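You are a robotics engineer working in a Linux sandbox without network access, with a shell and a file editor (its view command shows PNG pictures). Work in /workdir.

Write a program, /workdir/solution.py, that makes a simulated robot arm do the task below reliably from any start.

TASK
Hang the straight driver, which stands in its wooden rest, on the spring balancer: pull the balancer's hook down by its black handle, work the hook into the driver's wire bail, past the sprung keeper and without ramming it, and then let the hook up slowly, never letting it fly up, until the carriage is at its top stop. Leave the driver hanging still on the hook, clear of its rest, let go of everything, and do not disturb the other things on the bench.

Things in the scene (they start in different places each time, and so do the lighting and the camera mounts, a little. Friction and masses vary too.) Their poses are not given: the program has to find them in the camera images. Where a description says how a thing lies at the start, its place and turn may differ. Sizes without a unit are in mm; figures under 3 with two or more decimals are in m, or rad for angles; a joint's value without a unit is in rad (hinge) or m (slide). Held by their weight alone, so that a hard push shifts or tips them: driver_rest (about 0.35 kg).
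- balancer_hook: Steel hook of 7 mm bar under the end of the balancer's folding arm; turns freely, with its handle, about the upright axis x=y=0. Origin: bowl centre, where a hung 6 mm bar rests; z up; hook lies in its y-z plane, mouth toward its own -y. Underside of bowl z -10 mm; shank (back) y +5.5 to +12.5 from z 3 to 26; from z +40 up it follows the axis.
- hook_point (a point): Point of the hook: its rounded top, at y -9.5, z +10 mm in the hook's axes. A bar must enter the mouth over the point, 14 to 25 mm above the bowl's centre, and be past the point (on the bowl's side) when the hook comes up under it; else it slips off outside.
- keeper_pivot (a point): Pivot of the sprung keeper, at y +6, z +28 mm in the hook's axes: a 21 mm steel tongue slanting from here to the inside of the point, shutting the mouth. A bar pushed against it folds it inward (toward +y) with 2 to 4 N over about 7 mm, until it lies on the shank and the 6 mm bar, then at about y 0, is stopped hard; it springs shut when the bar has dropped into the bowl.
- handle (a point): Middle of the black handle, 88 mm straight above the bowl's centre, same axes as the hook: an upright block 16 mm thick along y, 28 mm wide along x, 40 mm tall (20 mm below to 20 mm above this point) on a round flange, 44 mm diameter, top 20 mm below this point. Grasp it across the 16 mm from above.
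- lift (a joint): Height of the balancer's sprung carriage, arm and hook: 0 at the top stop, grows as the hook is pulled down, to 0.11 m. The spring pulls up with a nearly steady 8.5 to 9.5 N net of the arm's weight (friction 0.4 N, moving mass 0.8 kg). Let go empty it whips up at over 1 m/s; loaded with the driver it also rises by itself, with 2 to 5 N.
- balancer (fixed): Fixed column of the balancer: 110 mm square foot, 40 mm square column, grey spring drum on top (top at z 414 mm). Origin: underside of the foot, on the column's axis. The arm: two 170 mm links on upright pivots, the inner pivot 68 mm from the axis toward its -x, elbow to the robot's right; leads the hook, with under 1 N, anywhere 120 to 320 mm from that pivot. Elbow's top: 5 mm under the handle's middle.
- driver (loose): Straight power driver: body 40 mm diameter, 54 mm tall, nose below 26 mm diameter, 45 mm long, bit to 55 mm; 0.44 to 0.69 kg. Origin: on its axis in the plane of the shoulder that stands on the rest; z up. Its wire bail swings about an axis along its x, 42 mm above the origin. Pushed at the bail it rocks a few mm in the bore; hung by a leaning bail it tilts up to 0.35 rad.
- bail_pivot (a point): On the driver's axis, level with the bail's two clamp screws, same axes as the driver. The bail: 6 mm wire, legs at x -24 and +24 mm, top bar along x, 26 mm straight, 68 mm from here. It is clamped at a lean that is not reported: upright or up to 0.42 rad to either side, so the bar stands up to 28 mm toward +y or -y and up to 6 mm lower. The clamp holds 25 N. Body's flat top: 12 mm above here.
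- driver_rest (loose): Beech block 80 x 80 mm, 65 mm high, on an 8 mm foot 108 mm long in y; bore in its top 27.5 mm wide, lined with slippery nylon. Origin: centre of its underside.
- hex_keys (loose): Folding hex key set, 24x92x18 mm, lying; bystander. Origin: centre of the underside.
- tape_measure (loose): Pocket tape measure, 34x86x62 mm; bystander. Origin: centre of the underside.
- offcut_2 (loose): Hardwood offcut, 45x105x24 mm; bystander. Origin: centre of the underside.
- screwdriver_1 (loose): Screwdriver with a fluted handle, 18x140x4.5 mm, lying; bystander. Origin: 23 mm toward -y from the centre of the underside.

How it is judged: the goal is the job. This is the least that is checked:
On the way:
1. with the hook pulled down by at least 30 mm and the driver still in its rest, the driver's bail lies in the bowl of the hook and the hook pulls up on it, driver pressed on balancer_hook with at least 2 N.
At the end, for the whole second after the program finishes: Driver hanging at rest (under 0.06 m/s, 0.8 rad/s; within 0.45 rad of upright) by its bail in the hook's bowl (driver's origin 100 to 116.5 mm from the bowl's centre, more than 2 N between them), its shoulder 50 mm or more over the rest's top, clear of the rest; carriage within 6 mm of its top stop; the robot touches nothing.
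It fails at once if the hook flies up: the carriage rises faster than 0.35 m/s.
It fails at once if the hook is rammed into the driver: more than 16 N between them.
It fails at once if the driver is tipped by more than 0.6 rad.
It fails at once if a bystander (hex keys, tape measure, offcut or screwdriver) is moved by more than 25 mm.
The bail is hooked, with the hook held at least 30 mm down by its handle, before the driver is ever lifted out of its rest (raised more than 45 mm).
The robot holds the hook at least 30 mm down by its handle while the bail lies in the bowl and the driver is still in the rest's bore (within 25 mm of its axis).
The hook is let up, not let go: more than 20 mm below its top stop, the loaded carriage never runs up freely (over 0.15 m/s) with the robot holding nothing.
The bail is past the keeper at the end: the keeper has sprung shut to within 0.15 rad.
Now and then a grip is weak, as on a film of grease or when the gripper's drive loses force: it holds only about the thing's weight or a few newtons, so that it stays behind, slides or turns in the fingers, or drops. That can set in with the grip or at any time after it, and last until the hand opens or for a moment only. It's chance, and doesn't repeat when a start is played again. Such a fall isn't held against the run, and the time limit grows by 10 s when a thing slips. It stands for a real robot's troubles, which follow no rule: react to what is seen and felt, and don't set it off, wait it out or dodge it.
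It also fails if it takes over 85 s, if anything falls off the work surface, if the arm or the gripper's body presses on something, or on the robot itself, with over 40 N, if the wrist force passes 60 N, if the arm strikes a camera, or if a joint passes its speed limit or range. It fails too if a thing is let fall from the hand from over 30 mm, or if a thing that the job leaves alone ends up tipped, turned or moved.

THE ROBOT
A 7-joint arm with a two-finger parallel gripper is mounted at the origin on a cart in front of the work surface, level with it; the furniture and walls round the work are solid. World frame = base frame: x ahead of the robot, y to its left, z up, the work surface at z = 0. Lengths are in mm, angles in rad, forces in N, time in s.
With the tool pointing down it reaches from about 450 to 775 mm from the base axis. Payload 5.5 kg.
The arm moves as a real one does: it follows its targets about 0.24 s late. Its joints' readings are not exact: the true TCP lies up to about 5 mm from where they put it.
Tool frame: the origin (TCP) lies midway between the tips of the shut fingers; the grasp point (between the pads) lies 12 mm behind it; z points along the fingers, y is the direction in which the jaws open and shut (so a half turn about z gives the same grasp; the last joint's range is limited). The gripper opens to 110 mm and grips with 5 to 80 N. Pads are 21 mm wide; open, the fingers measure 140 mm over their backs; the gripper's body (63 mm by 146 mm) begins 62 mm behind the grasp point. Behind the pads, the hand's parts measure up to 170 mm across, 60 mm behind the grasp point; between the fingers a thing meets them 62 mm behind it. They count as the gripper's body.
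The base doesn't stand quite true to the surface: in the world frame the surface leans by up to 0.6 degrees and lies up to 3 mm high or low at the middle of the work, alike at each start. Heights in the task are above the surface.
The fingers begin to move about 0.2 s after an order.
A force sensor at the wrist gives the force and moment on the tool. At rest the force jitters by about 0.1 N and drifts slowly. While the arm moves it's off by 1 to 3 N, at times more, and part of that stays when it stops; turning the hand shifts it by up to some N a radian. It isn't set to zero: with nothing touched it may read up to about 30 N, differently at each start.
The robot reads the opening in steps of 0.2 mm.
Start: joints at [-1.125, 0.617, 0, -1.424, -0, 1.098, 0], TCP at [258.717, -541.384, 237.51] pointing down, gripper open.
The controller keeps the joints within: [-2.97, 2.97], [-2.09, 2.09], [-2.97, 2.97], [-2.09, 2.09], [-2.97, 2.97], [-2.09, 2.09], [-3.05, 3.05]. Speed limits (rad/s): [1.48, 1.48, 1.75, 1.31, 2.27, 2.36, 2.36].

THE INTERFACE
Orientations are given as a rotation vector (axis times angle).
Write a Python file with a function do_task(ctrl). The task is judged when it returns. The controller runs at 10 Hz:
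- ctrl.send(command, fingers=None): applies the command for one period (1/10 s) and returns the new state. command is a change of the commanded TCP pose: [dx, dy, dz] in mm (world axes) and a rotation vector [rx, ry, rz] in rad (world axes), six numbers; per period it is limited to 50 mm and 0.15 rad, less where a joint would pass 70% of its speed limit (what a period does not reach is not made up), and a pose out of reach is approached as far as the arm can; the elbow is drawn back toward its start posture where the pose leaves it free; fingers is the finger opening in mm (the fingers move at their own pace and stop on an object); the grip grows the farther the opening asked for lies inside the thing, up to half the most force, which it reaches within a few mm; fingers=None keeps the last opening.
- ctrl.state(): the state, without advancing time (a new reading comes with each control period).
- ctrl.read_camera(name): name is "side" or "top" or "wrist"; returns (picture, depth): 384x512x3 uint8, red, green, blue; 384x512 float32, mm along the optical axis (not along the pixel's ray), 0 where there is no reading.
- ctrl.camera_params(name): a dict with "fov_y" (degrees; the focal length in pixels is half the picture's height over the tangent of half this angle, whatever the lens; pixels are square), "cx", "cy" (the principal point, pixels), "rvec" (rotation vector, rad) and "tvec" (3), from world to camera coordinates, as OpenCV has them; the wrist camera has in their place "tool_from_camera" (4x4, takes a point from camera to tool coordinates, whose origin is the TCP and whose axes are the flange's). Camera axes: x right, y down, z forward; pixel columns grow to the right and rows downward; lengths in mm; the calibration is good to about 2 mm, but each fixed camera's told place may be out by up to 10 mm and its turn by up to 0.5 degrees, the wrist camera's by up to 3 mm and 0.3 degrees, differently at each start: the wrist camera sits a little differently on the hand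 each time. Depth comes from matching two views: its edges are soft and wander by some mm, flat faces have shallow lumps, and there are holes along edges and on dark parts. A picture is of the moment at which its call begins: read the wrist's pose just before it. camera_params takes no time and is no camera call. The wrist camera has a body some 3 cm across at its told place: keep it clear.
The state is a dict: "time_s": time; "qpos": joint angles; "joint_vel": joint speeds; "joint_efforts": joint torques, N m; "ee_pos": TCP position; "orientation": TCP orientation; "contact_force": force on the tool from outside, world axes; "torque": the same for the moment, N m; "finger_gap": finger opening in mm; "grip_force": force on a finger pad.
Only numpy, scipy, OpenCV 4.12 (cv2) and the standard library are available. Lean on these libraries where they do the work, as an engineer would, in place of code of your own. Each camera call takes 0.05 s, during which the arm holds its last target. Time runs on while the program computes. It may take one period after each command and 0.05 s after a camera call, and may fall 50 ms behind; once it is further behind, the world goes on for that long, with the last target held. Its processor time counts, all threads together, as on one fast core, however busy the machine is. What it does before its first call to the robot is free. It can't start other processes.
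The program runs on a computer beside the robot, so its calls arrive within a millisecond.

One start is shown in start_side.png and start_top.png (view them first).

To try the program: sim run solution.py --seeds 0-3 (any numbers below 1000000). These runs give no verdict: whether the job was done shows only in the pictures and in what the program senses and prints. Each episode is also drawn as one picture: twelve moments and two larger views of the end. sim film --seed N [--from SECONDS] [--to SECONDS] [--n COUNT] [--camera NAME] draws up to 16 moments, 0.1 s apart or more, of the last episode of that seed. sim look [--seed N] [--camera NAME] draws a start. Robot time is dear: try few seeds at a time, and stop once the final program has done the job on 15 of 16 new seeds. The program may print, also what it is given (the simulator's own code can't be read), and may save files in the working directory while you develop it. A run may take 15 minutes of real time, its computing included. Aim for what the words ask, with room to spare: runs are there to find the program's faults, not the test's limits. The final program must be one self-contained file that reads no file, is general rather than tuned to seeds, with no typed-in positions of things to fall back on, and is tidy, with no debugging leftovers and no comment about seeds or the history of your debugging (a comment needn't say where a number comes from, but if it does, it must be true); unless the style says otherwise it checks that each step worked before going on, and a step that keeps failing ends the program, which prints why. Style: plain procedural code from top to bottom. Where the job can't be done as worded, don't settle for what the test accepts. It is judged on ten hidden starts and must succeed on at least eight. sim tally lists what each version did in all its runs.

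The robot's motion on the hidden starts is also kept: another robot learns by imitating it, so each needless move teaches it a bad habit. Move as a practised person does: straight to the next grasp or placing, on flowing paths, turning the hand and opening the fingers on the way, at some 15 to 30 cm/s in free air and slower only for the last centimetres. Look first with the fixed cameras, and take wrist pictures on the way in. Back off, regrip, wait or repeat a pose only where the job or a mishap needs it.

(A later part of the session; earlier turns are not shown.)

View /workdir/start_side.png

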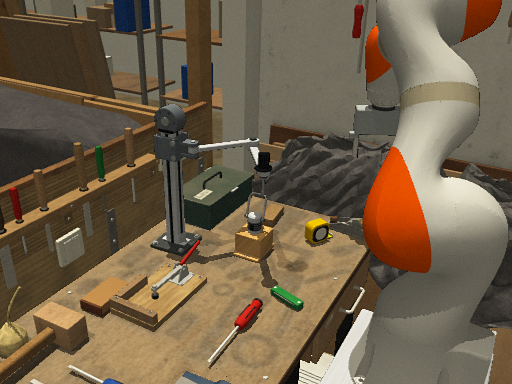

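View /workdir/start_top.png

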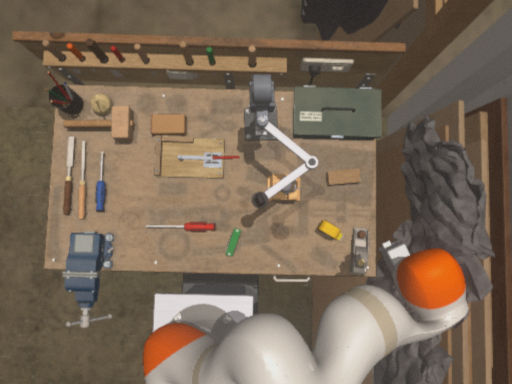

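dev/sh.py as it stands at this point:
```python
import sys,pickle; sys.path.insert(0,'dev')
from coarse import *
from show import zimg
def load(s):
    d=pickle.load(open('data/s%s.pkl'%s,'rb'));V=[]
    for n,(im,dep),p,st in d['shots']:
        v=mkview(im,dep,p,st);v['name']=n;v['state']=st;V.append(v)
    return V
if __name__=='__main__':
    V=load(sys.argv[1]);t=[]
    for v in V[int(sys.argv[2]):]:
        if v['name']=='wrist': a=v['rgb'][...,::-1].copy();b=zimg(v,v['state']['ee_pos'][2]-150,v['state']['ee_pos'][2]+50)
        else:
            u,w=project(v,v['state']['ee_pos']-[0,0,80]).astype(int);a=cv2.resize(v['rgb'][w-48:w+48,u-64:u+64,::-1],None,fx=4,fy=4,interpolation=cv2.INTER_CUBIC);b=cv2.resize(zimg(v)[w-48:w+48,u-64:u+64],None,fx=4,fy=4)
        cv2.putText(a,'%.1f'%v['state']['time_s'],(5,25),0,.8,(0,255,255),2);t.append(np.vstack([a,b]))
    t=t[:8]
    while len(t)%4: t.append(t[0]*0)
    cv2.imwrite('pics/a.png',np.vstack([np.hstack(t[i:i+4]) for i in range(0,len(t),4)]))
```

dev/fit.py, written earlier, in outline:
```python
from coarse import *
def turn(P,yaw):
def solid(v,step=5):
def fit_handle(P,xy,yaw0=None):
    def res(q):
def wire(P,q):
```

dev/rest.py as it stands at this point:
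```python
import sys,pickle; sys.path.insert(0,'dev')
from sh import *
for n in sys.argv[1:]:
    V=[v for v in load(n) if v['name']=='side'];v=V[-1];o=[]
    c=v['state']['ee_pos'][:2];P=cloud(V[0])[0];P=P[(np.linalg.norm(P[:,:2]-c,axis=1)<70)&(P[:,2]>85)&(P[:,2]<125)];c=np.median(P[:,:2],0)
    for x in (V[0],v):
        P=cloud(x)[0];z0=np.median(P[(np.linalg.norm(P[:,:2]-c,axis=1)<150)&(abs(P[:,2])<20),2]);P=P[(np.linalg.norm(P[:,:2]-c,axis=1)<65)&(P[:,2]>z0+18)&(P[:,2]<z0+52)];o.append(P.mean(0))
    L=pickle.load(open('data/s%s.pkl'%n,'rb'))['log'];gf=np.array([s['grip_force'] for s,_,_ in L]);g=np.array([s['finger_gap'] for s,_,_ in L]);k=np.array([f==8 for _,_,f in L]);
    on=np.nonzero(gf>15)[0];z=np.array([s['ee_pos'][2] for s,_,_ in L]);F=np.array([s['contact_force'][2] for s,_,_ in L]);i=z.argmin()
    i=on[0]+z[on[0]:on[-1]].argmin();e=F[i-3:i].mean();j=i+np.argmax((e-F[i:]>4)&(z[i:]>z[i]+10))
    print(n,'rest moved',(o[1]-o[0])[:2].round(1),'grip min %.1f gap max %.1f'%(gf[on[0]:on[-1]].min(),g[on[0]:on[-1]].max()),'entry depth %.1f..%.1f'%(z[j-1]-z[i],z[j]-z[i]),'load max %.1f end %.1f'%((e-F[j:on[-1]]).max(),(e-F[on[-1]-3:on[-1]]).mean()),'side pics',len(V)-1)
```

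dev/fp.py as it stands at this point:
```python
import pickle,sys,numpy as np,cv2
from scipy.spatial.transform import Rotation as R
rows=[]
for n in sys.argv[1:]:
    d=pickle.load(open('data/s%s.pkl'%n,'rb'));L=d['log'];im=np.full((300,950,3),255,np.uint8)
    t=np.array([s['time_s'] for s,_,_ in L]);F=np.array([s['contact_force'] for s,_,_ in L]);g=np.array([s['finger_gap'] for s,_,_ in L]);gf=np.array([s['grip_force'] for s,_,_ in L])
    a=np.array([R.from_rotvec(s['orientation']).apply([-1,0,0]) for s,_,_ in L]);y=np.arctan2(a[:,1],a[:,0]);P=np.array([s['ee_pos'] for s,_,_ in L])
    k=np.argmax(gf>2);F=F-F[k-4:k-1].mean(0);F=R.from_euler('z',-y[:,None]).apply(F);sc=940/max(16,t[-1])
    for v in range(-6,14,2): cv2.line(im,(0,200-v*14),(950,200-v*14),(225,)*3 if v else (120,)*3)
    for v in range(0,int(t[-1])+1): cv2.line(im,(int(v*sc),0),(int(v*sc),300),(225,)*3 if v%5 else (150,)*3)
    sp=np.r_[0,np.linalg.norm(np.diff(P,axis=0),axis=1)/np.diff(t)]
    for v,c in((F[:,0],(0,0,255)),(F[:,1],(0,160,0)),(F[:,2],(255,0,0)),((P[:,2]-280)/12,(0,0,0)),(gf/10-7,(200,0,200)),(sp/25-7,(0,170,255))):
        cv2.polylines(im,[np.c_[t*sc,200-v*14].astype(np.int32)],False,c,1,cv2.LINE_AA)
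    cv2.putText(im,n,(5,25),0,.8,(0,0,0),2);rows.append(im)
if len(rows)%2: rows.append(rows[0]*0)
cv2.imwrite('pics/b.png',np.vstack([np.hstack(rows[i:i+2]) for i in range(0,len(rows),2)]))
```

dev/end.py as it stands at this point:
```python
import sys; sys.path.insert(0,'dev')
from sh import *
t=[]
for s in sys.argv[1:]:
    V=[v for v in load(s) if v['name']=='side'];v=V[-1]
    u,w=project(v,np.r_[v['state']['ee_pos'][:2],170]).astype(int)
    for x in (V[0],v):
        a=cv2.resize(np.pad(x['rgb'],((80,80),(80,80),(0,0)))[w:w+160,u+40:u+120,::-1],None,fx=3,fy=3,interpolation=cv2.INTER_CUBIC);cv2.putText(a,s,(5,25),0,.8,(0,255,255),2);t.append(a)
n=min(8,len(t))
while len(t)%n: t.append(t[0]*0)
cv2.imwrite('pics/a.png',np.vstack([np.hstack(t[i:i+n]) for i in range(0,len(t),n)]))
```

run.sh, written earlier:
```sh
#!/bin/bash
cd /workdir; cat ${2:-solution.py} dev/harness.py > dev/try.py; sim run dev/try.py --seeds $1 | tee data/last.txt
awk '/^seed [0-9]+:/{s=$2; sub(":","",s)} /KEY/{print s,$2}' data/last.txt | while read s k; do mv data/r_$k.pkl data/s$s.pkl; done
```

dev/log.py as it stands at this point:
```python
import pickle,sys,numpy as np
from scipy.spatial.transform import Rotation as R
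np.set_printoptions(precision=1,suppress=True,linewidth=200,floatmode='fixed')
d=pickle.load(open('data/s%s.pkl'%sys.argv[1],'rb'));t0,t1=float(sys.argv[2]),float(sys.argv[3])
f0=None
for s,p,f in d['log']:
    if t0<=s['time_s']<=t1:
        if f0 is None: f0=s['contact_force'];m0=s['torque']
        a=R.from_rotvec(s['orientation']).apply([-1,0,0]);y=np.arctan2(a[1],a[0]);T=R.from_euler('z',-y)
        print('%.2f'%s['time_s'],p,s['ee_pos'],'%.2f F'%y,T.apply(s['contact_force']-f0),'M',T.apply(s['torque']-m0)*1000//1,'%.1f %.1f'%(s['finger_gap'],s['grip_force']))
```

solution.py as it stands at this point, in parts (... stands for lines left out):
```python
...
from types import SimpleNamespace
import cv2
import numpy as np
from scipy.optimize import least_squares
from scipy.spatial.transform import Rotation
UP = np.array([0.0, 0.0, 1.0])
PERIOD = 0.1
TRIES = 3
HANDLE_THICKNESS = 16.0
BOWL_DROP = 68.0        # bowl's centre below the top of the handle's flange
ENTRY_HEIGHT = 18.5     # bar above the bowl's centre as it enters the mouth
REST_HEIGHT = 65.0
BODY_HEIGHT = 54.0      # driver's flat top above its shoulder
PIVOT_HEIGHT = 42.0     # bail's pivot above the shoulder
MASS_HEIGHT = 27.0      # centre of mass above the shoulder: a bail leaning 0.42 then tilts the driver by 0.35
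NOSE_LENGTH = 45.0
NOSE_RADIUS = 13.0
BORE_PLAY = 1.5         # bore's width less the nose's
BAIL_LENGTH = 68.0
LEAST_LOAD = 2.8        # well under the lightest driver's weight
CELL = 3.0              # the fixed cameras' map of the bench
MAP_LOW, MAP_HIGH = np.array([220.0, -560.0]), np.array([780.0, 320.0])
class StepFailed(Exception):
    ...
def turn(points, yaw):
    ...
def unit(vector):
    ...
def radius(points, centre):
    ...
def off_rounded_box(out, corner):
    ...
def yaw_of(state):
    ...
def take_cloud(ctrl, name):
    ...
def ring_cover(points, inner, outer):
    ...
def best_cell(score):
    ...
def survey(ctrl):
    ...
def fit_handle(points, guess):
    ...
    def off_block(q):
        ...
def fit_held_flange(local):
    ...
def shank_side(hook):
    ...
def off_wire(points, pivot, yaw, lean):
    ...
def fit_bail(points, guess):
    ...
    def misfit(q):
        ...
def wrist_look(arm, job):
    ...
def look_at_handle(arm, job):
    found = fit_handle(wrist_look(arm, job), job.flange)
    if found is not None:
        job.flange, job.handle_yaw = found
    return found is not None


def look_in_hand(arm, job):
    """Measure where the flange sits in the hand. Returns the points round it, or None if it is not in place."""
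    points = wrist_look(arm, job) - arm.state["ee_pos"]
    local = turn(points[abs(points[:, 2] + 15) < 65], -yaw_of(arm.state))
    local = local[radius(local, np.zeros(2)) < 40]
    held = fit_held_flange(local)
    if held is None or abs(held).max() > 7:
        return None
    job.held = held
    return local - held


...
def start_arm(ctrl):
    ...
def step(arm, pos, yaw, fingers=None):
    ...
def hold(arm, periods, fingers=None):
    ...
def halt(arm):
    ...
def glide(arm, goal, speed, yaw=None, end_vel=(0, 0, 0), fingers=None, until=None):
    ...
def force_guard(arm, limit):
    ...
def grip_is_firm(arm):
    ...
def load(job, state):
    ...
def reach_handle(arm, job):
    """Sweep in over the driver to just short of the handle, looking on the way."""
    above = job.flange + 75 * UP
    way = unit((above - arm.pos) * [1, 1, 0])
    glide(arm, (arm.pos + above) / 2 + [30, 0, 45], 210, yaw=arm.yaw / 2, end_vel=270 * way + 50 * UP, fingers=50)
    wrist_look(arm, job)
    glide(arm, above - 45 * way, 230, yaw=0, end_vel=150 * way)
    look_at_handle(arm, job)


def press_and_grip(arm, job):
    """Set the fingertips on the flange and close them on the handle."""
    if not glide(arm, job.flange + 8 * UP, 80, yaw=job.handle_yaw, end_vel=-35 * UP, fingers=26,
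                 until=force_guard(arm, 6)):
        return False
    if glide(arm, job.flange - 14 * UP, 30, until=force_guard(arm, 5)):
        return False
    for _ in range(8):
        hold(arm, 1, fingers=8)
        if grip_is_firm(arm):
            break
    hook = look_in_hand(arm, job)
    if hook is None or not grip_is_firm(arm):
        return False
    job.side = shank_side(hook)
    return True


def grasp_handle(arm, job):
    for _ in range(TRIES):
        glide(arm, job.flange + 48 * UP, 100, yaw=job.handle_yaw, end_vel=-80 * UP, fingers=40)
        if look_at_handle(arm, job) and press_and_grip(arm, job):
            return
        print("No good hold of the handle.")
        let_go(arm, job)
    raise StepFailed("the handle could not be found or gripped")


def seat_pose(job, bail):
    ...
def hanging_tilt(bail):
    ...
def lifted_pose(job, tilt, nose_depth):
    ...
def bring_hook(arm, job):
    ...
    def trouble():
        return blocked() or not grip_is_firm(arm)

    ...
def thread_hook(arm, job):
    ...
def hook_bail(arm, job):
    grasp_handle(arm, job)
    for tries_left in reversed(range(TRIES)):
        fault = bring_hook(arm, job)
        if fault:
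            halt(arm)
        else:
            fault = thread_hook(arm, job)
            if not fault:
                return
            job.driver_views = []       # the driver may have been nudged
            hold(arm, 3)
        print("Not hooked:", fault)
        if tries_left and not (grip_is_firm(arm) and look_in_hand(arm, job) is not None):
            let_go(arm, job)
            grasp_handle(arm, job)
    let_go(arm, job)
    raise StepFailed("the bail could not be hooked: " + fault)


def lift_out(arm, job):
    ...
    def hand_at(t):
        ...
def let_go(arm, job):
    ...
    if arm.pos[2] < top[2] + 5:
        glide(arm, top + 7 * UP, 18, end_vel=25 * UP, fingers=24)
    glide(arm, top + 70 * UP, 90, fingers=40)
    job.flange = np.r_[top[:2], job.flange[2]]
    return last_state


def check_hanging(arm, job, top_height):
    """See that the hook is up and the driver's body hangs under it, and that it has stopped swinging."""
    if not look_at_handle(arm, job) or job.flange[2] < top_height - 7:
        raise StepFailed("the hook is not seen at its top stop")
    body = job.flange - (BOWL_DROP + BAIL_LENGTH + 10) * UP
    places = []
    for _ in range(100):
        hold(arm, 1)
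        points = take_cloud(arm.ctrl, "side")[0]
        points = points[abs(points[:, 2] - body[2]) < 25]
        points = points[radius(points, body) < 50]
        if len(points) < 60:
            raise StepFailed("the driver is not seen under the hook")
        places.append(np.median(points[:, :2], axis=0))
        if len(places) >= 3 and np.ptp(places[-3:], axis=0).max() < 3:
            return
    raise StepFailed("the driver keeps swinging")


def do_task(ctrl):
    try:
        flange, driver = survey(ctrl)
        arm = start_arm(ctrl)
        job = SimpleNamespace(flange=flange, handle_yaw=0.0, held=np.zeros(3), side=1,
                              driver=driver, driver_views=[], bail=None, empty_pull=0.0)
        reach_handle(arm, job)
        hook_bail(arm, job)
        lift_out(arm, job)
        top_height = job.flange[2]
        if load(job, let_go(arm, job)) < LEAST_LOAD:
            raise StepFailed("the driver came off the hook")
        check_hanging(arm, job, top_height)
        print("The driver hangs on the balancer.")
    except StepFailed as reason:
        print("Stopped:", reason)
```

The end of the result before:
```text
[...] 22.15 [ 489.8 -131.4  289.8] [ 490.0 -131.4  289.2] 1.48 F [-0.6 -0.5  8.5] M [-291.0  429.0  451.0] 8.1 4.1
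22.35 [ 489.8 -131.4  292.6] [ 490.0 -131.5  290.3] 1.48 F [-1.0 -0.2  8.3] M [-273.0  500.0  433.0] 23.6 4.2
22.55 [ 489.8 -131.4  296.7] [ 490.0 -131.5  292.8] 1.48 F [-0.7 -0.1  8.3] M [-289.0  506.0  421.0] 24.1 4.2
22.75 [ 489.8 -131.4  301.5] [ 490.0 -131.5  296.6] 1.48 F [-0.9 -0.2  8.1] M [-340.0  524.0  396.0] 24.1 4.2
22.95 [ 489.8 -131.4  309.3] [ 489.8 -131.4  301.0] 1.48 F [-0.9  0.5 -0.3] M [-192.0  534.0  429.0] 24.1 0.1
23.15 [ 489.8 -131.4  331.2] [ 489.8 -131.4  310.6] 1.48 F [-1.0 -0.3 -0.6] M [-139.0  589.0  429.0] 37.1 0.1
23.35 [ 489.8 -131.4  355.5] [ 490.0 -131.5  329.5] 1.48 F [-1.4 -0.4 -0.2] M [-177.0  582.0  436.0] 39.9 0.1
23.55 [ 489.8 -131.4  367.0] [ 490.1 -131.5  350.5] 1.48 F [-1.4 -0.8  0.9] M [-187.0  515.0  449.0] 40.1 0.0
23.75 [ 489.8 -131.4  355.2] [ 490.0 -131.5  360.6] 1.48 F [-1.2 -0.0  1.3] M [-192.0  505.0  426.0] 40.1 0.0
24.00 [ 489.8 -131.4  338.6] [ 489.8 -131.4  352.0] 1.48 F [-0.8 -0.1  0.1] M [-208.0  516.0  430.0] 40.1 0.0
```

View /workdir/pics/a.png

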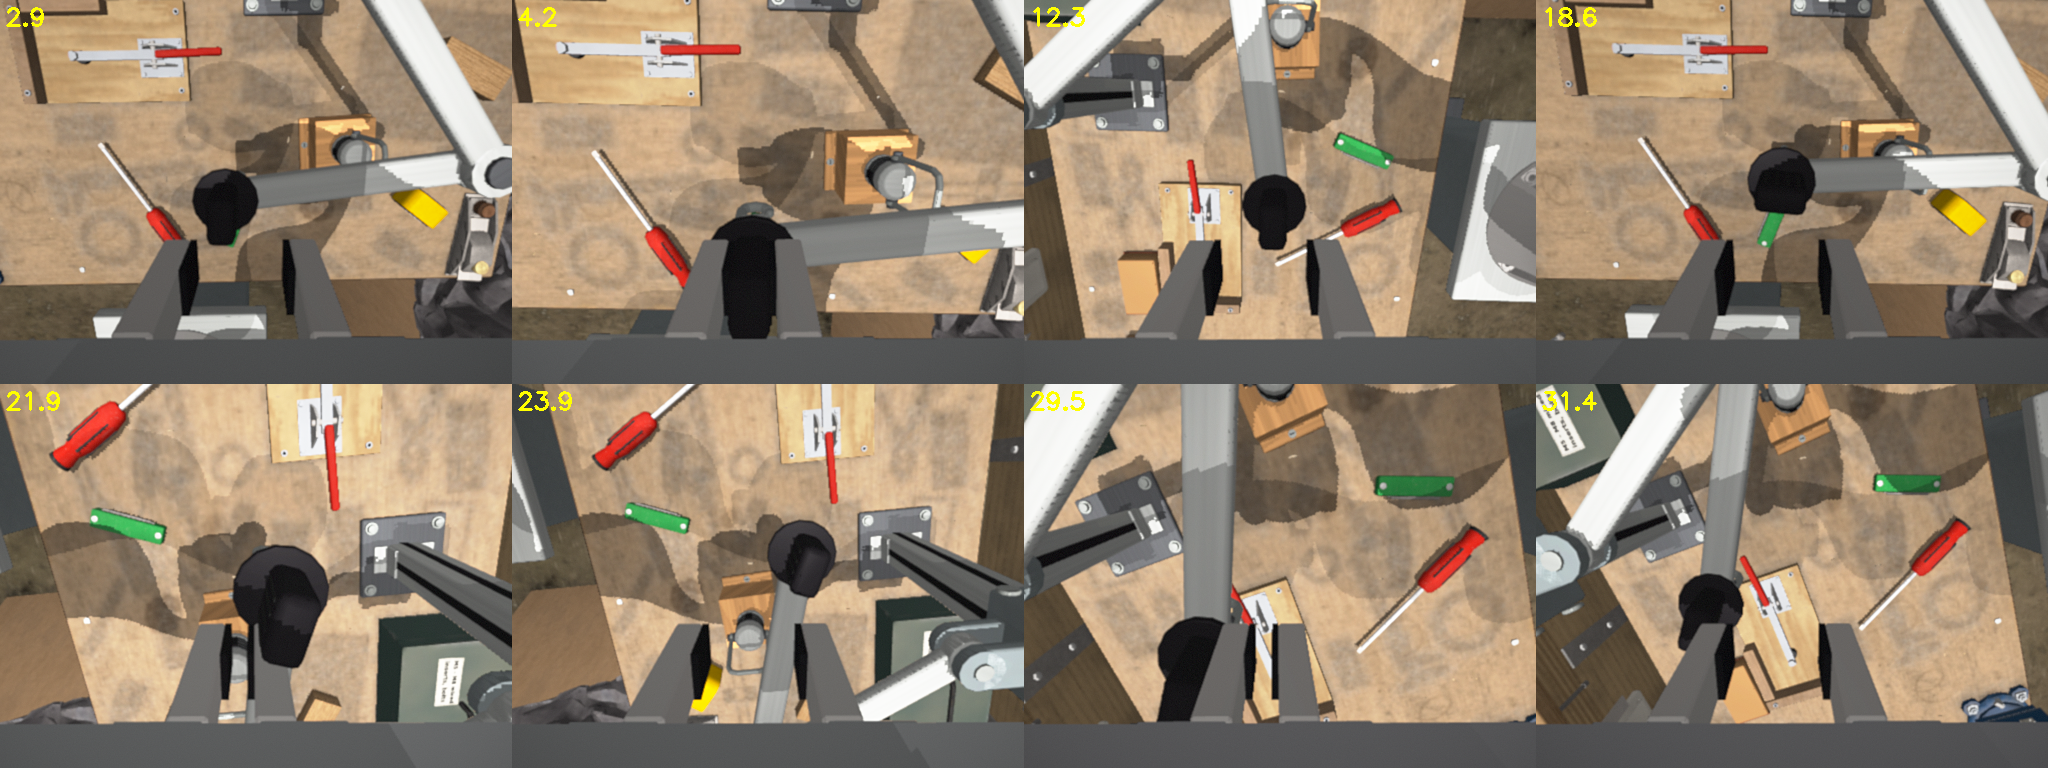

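```bash
cd /workdir; python3 - <<'E'
s=open('solution.py').read()
def rep(a,b):
    global s
    assert s.count(a)==1,a
    s=s.replace(a,b)
rep('''    found = fit_handle(wrist_look(arm, job), job.flange)
''','''    points = wrist_look(arm, job)
    found = fit_handle(points[points[:, 2] < arm.state["ee_pos"][2] - 5], job.flange)
''')
rep('''end_vel=150 * way)
    look_at_handle(arm, job)
''','''end_vel=150 * way)
''')
rep('''close them on the handle."""
''','''close them on the handle."""
    if abs(job.handle_yaw - arm.yaw) > 0.25 or radius(arm.pos, job.flange) > 7:
        hold(arm, 1)
        glide(arm, job.flange + 48 * UP, 60, yaw=job.handle_yaw)
''')
rep('''    for _ in range(TRIES):
        glide(arm, job.flange + 48''','''    for _ in range(TRIES):
        look_at_handle(arm, job)
        glide(arm, job.flange + 48''')
rep('''        return blocked() or not grip_is_firm(arm)
''','''        if blocked():
            halt(arm)
            return True
        return not grip_is_firm(arm)
''')
rep('''        fault = bring_hook(arm, job)
        if fault:
            halt(arm)
        else:
''','''        fault = bring_hook(arm, job)
        if not fault:
''')
rep('''nudged
            hold(arm, 3)
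        print("Not hooked:", fault)
''','''nudged
        print("Not hooked:", fault)
        hold(arm, 3)
''')
old=s[s.index("def check_hanging"):s.index("def do_task")]
rep(old,'''def check_hanging(arm, job):
    """See that the driver's body hangs still under the hook, and that the hook is back at its top stop."""
    top_height = job.flange[2]
    body = job.flange - (BOWL_DROP + BAIL_LENGTH + 10) * UP
    places = []
    while len(places) < 3 or np.ptp(places[-3:], axis=0).max() > 4:
        if len(places) > 100:
            raise StepFailed("the driver keeps swinging")
        hold(arm, 1)
        points = take_cloud(arm.ctrl, "side")[0]
        points = points[abs(points[:, 2] - body[2]) < 25]
        points = points[radius(points, body) < 50]
        if len(points) < 60:
            raise StepFailed("the driver is not seen under the hook")
        places.append(np.median(points[:, :2], axis=0))
    if not look_at_handle(arm, job) or job.flange[2] < top_height - 7:
        raise StepFailed("the hook is not seen at its top stop")


''')
rep('''        top_height = job.flange[2]
        if load''','''        if load''')
rep("check_hanging(arm, job, top_height)","check_hanging(arm, job)")
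open('solution.py','w').write(s)
E
cat > dev/clr.py <<'E'
import sys,pickle; sys.path.insert(0,'dev')
from sh import *
from fit import solid
for n in sys.argv[1:]:
    V=load(n);P=np.vstack([cloud(solid(v,30))[0] for v in V[:2]]);P=P[(P[:,2]>345)&(P[:,2]<430)&(P[:,0]>540)&(P[:,0]<790)&(abs(P[:,1]+150)<130)]
    L=pickle.load(open('data/s%s.pkl'%n,'rb'))['log'];E=np.array([s['ee_pos']+Rot.from_rotvec(s['orientation']).apply([-79.4,-9.3,-137.6]) for s,_,_ in L])
    d=np.array([np.percentile(np.linalg.norm(P-e,axis=1),1) for e in E]);i=d.argmin();print(n,'drum',np.percentile(P,[2,98],axis=0).round().tolist(),'camera centre min dist %.0f at'%d[i],E[i].round(),'t',L[i][0]['time_s'])
E
python3 dev/clr.py 19 20 2 101
mkdir -p looks; for s in $(seq 200 279); do f=$(sim look --seed $s --camera top | awk '{print $2}'); mv $f looks/$s.png; done
python3 - <<'E'
import cv2,numpy as np
t=[]
for s in range(200,280):
    im=cv2.imread(f'/workdir/looks/{s}.png');k=im.shape[1]/512
    a=cv2.resize(im[int(70*k):int(250*k),int(200*k):int(380*k)],(192,192),interpolation=cv2.INTER_AREA);cv2.putText(a,str(s),(2,14),0,.5,(0,255,255),2);t.append(a)
cv2.imwrite('/workdir/pics/a.png',np.vstack([np.hstack(t[i:i+10]) for i in range(0,80,10)]))
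E
```

View /workdir/pics/a.png

```text
19 drum [[672.0, -159.0, 349.0], [732.0, -114.0, 409.0]] camera centre min dist 49 at [ 622. -154.  377.] t 13.85
20 drum [[613.0, -194.0, 347.0], [680.0, -139.0, 422.0]] camera centre min dist 46 at [ 579. -209.  361.] t 6.2
2 drum [[672.0, -202.0, 347.0], [735.0, -151.0, 412.0]] camera centre min dist 140 at [ 531. -187.  370.] t 5.65
101 drum [[679.0, -210.0, 350.0], [736.0, -164.0, 417.0]] camera centre min dist 140 at [ 545. -240.  374.] t 14.25
```

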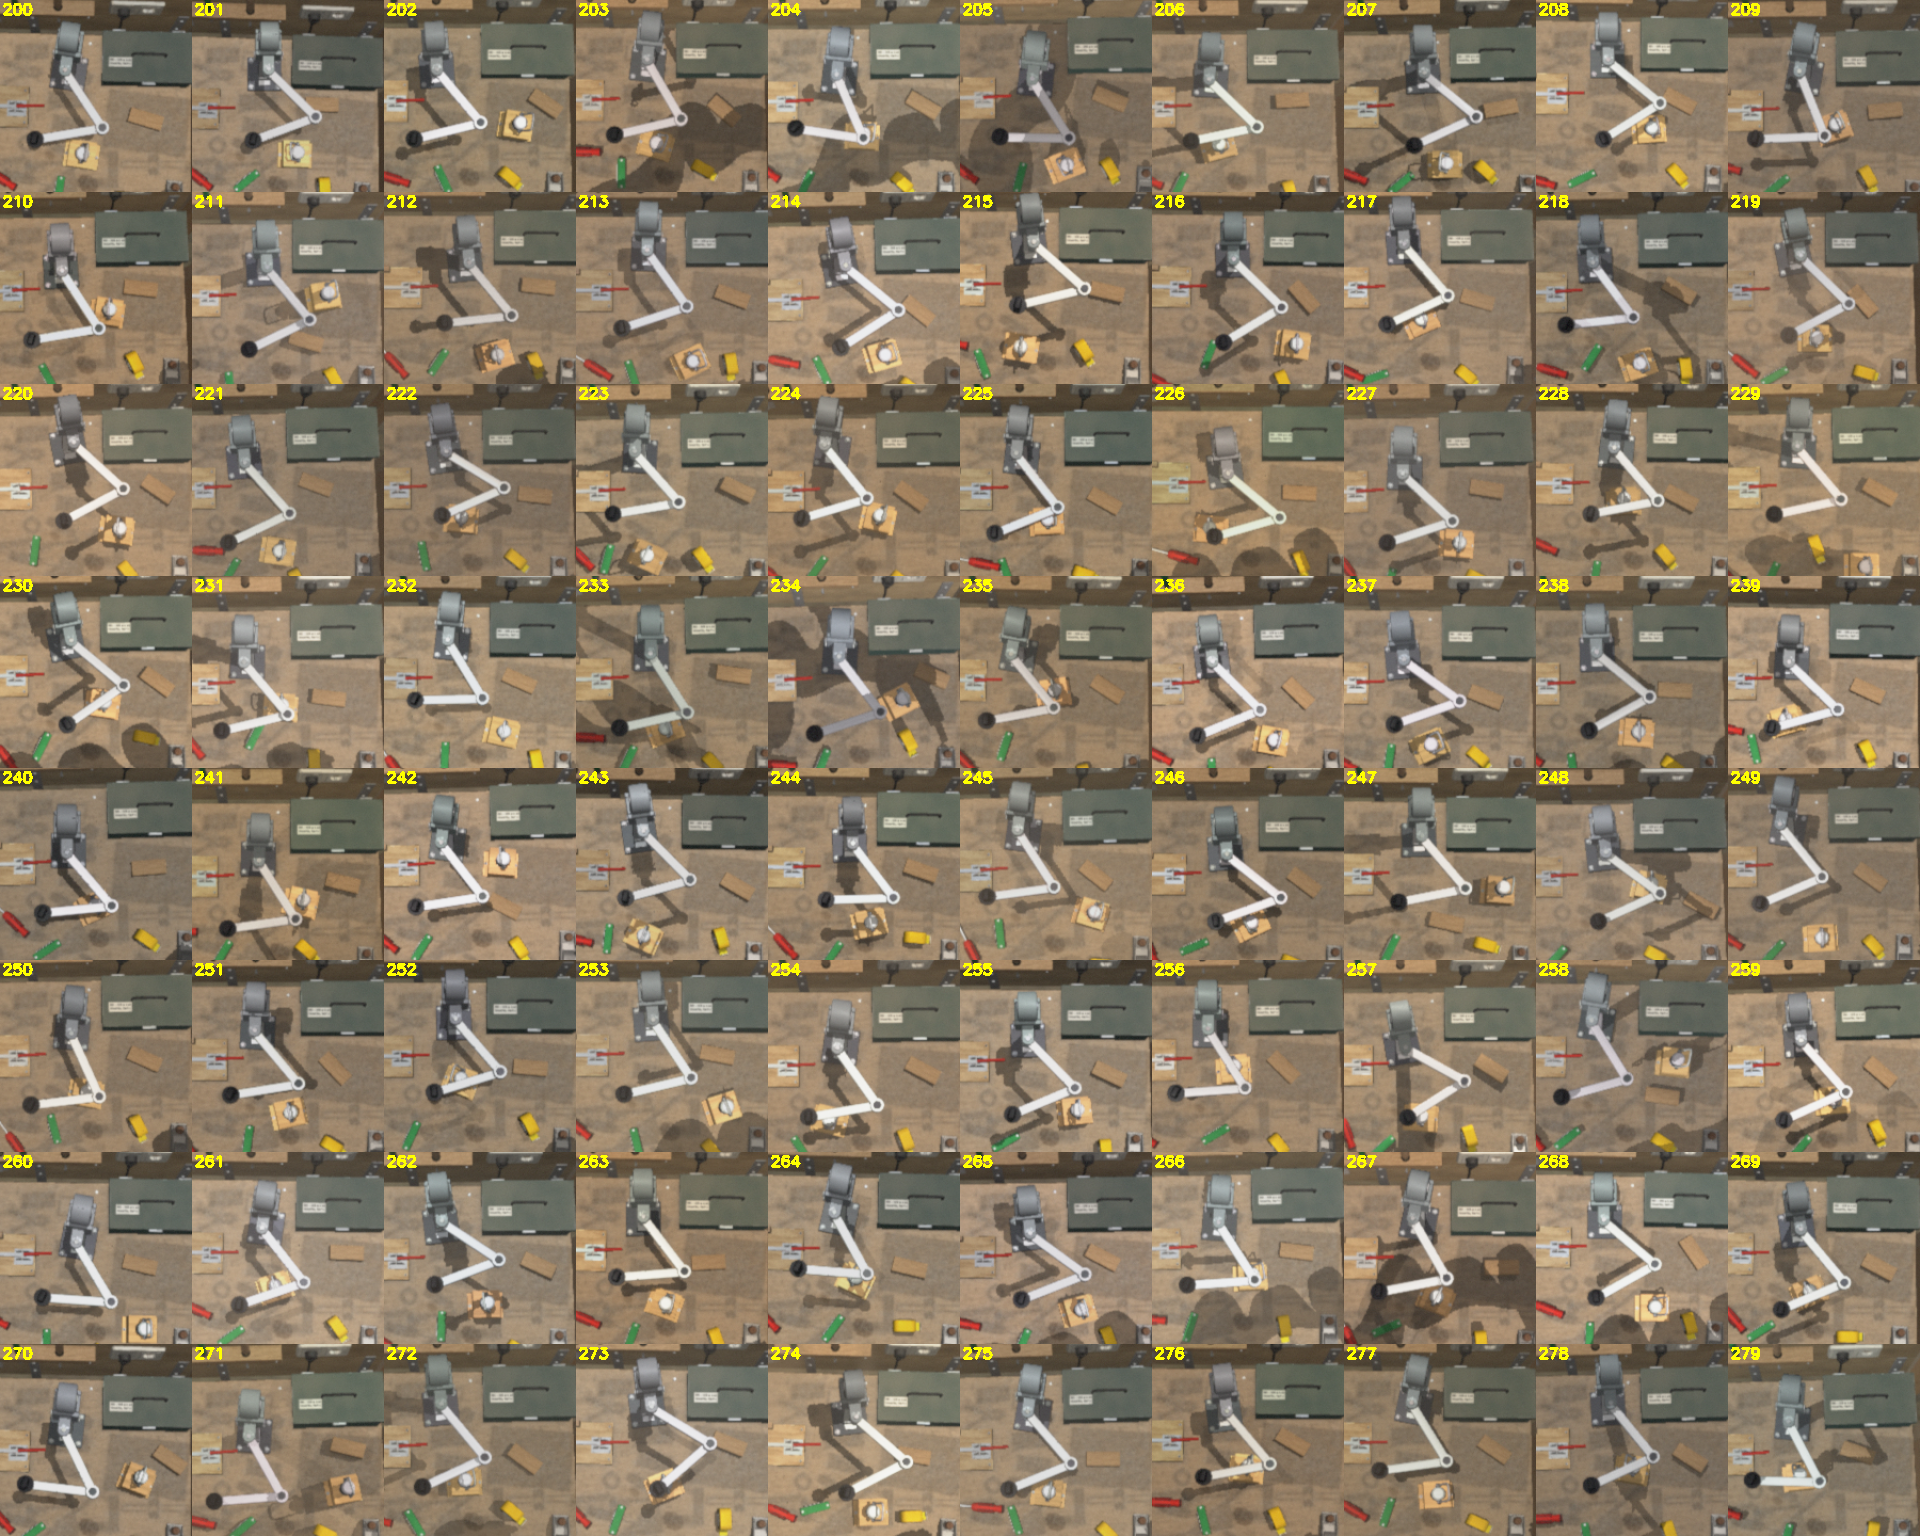

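```bash
cd /workdir; S="226 239 254 257 256 228 242 260"; for s in $S; do dev/run.sh $s | grep -v -e KEY -e drawn -e printed -e '1 run'; done; python3 dev/rest.py $S; python3 dev/clr.py 256 228 242 239;python3 dev/fp.py $S; python3 dev/end.py $S
```

View /workdir/pics/b.png

View /workdir/pics/a.png

```text
seed 226: ran (14.8 s)
  peaks (forces smoothed over 0.04 s; joint_speed as a share of its limit): {'wrist_N': 10.29, 'joint_speed': 0.23}
    bail [ 445.37 -115.32  169.32] yaw -0.07 lean 0.04 held [ 0.48  2.26 -0.37] side 1 seat z 237.7
    The driver hangs on the balancer.
seed 239: ran (14.6 s)
  peaks (forces smoothed over 0.04 s; joint_speed as a share of its limit): {'wrist_N': 10.34, 'joint_speed': 0.25}
    bail [ 462.69 -153.9   171.31] yaw 0.21 lean -0.08 held [0.34 2.1  2.5 ] side 1 seat z 236.8
    The driver hangs on the balancer.
seed 254: ran (15.7 s)
  peaks (forces smoothed over 0.04 s; joint_speed as a share of its limit): {'wrist_N': 11.03, 'joint_speed': 0.29}
    bail [ 416.15 -165.36  166.44] yaw -0.34 lean -0.30 held [0.33 1.14 0.51] side 1 seat z 233.9
    The driver hangs on the balancer.
seed 257: ran (15.0 s)
  peaks (forces smoothed over 0.04 s; joint_speed as a share of its limit): {'wrist_N': 10.94, 'joint_speed': 0.4}
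    bail [ 423.79 -187.39  170.77] yaw 0.00 lean 0.14 held [0.16 0.76 2.82] side 1 seat z 235.9
    The driver hangs on the balancer.
seed 256: ran (16.75 s)
  peaks (forces smoothed over 0.04 s; joint_speed as a share of its limit): {'wrist_N': 12.56, 'joint_speed': 0.46}
    bail [ 554.28 -203.74  164.26] yaw 0.14 lean 0.32 held [-0.42 -1.29 -0.39] side 1 seat z 232.6
    The driver hangs on the balancer.
seed 228: ran (14.9 s)
  peaks (forces smoothed over 0.04 s; joint_speed as a share of its limit): {'wrist_N': 10.21, 'joint_speed': 0.25}
    bail [ 539.12 -200.73  170.67] yaw -0.02 lean 0.03 held [0.18 1.71 2.33] side 1 seat z 236.3
    The driver hangs on the balancer.
seed 242: stopped at 6.07 s: the force at the wrist passed 60 N (6.07 s)
  peaks (forces smoothed over 0.04 s; joint_speed as a share of its limit): {'wrist_N': 63.04, 'joint_speed': 0.32}
seed 260: ran (16.7 s)
  peaks (forces smoothed over 0.04 s; joint_speed as a share of its limit): {'wrist_N': 10.24, 'joint_speed': 0.43}
    bail [ 368.19 -382.5   167.38] yaw 0.05 lean -0.10 held [0.57 0.88 0.87] side 1 seat z 234.5
    The driver hangs on the balancer.
226 rest moved [-0.6  1.2] grip min 40.2 gap max 16.0 entry depth 18.8..20.3 load max 7.6 end 7.0 side pics 3
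239 rest moved [-0.  -0.6] grip min 41.3 gap max 16.0 entry depth 18.9..20.4 load max 7.2 end 7.0 side pics 3
254 rest moved [-0.9 -1. ] grip min 40.7 gap max 16.0 entry depth 19.6..21.0 load max 7.3 end 6.8 side pics 3
257 rest moved [-0.8  0.1] grip min 40.2 gap max 16.0 entry depth 20.5..22.1 load max 7.0 end 6.3 side pics 3
256 rest moved [0.2 0.1] grip min 40.1 gap max 16.0 entry depth 17.6..19.2 load max 6.4 end 6.0 side pics 4
228 rest moved [ 0.2 -0.4] grip min 41.2 gap max 16.0 entry depth 18.9..20.3 load max 7.9 end 7.4 side pics 3
256 drum [[649.0, -180.0, 348.0], [712.0, -131.0, 418.0]] camera centre min dist 32 at [ 631. -181.  352.] t 6.5
228 drum [[667.0, -205.0, 348.0], [730.0, -159.0, 418.0]] camera centre min dist 54 at [ 618. -195.  356.] t 6.3
Traceback (most recent call last):
  File "/workdir/dev/rest.py", line 4, in <module>
    V=[v for v in load(n) if v['name']=='side'];v=V[-1];o=[]
                  ~~~~^^^
  File "/workdir/dev/sh.py", line 5, in load
    d=pickle.load(open('data/s%s.pkl'%s,'rb'));V=[]
                  ~~~~^^^^^^^^^^^^^^^^^^^^^^^
FileNotFoundError: [Errno 2] No such file or directory: 'data/s242.pkl'
Traceback (most recent call last):
  File "/workdir/dev/clr.py", line 5, in <module>
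    V=load(n);P=np.vstack([cloud(solid(v,30))[0] for v in V[:2]]);P=P[(P[:,2]>345)&(P[:,2]<430)&(P[:,0]>540)&(P[:,0]<790)&(abs(P[:,1]+150)<130)]
  File "/workdir/dev/sh.py", line 5, in load
    d=pickle.load(open('data/s%s.pkl'%s,'rb'));V=[]
                  ~~~~^^^^^^^^^^^^^^^^^^^^^^^
FileNotFoundError: [Errno 2] No such file or directory: 'data/s242.pkl'
Traceback (most recent call last):
  File "/workdir/dev/fp.py", line 5, in <module>
    d=pickle.load(open('data/s%s.pkl'%n,'rb'));L=d['log'];im=np.full((300,950,3),255,np.uint8)
                  ~~~~^^^^^^^^^^^^^^^^^^^^^^^
FileNotFoundError: [Errno 2] No such file or directory: 'data/s242.pkl'
Traceback (most recent call last):
  File "/workdir/dev/end.py", line 5, in <module>
    V=[v for v in load(s) if v['name']=='side'];v=V[-1]
                  ~~~~^^^
  File "/workdir/dev/sh.py", line 5, in load
    d=pickle.load(open('data/s%s.pkl'%s,'rb'));V=[]
                  ~~~~^^^^^^^^^^^^^^^^^^^^^^^
FileNotFoundError: [Errno 2] No such file or directory: 'data/s242.pkl'
```

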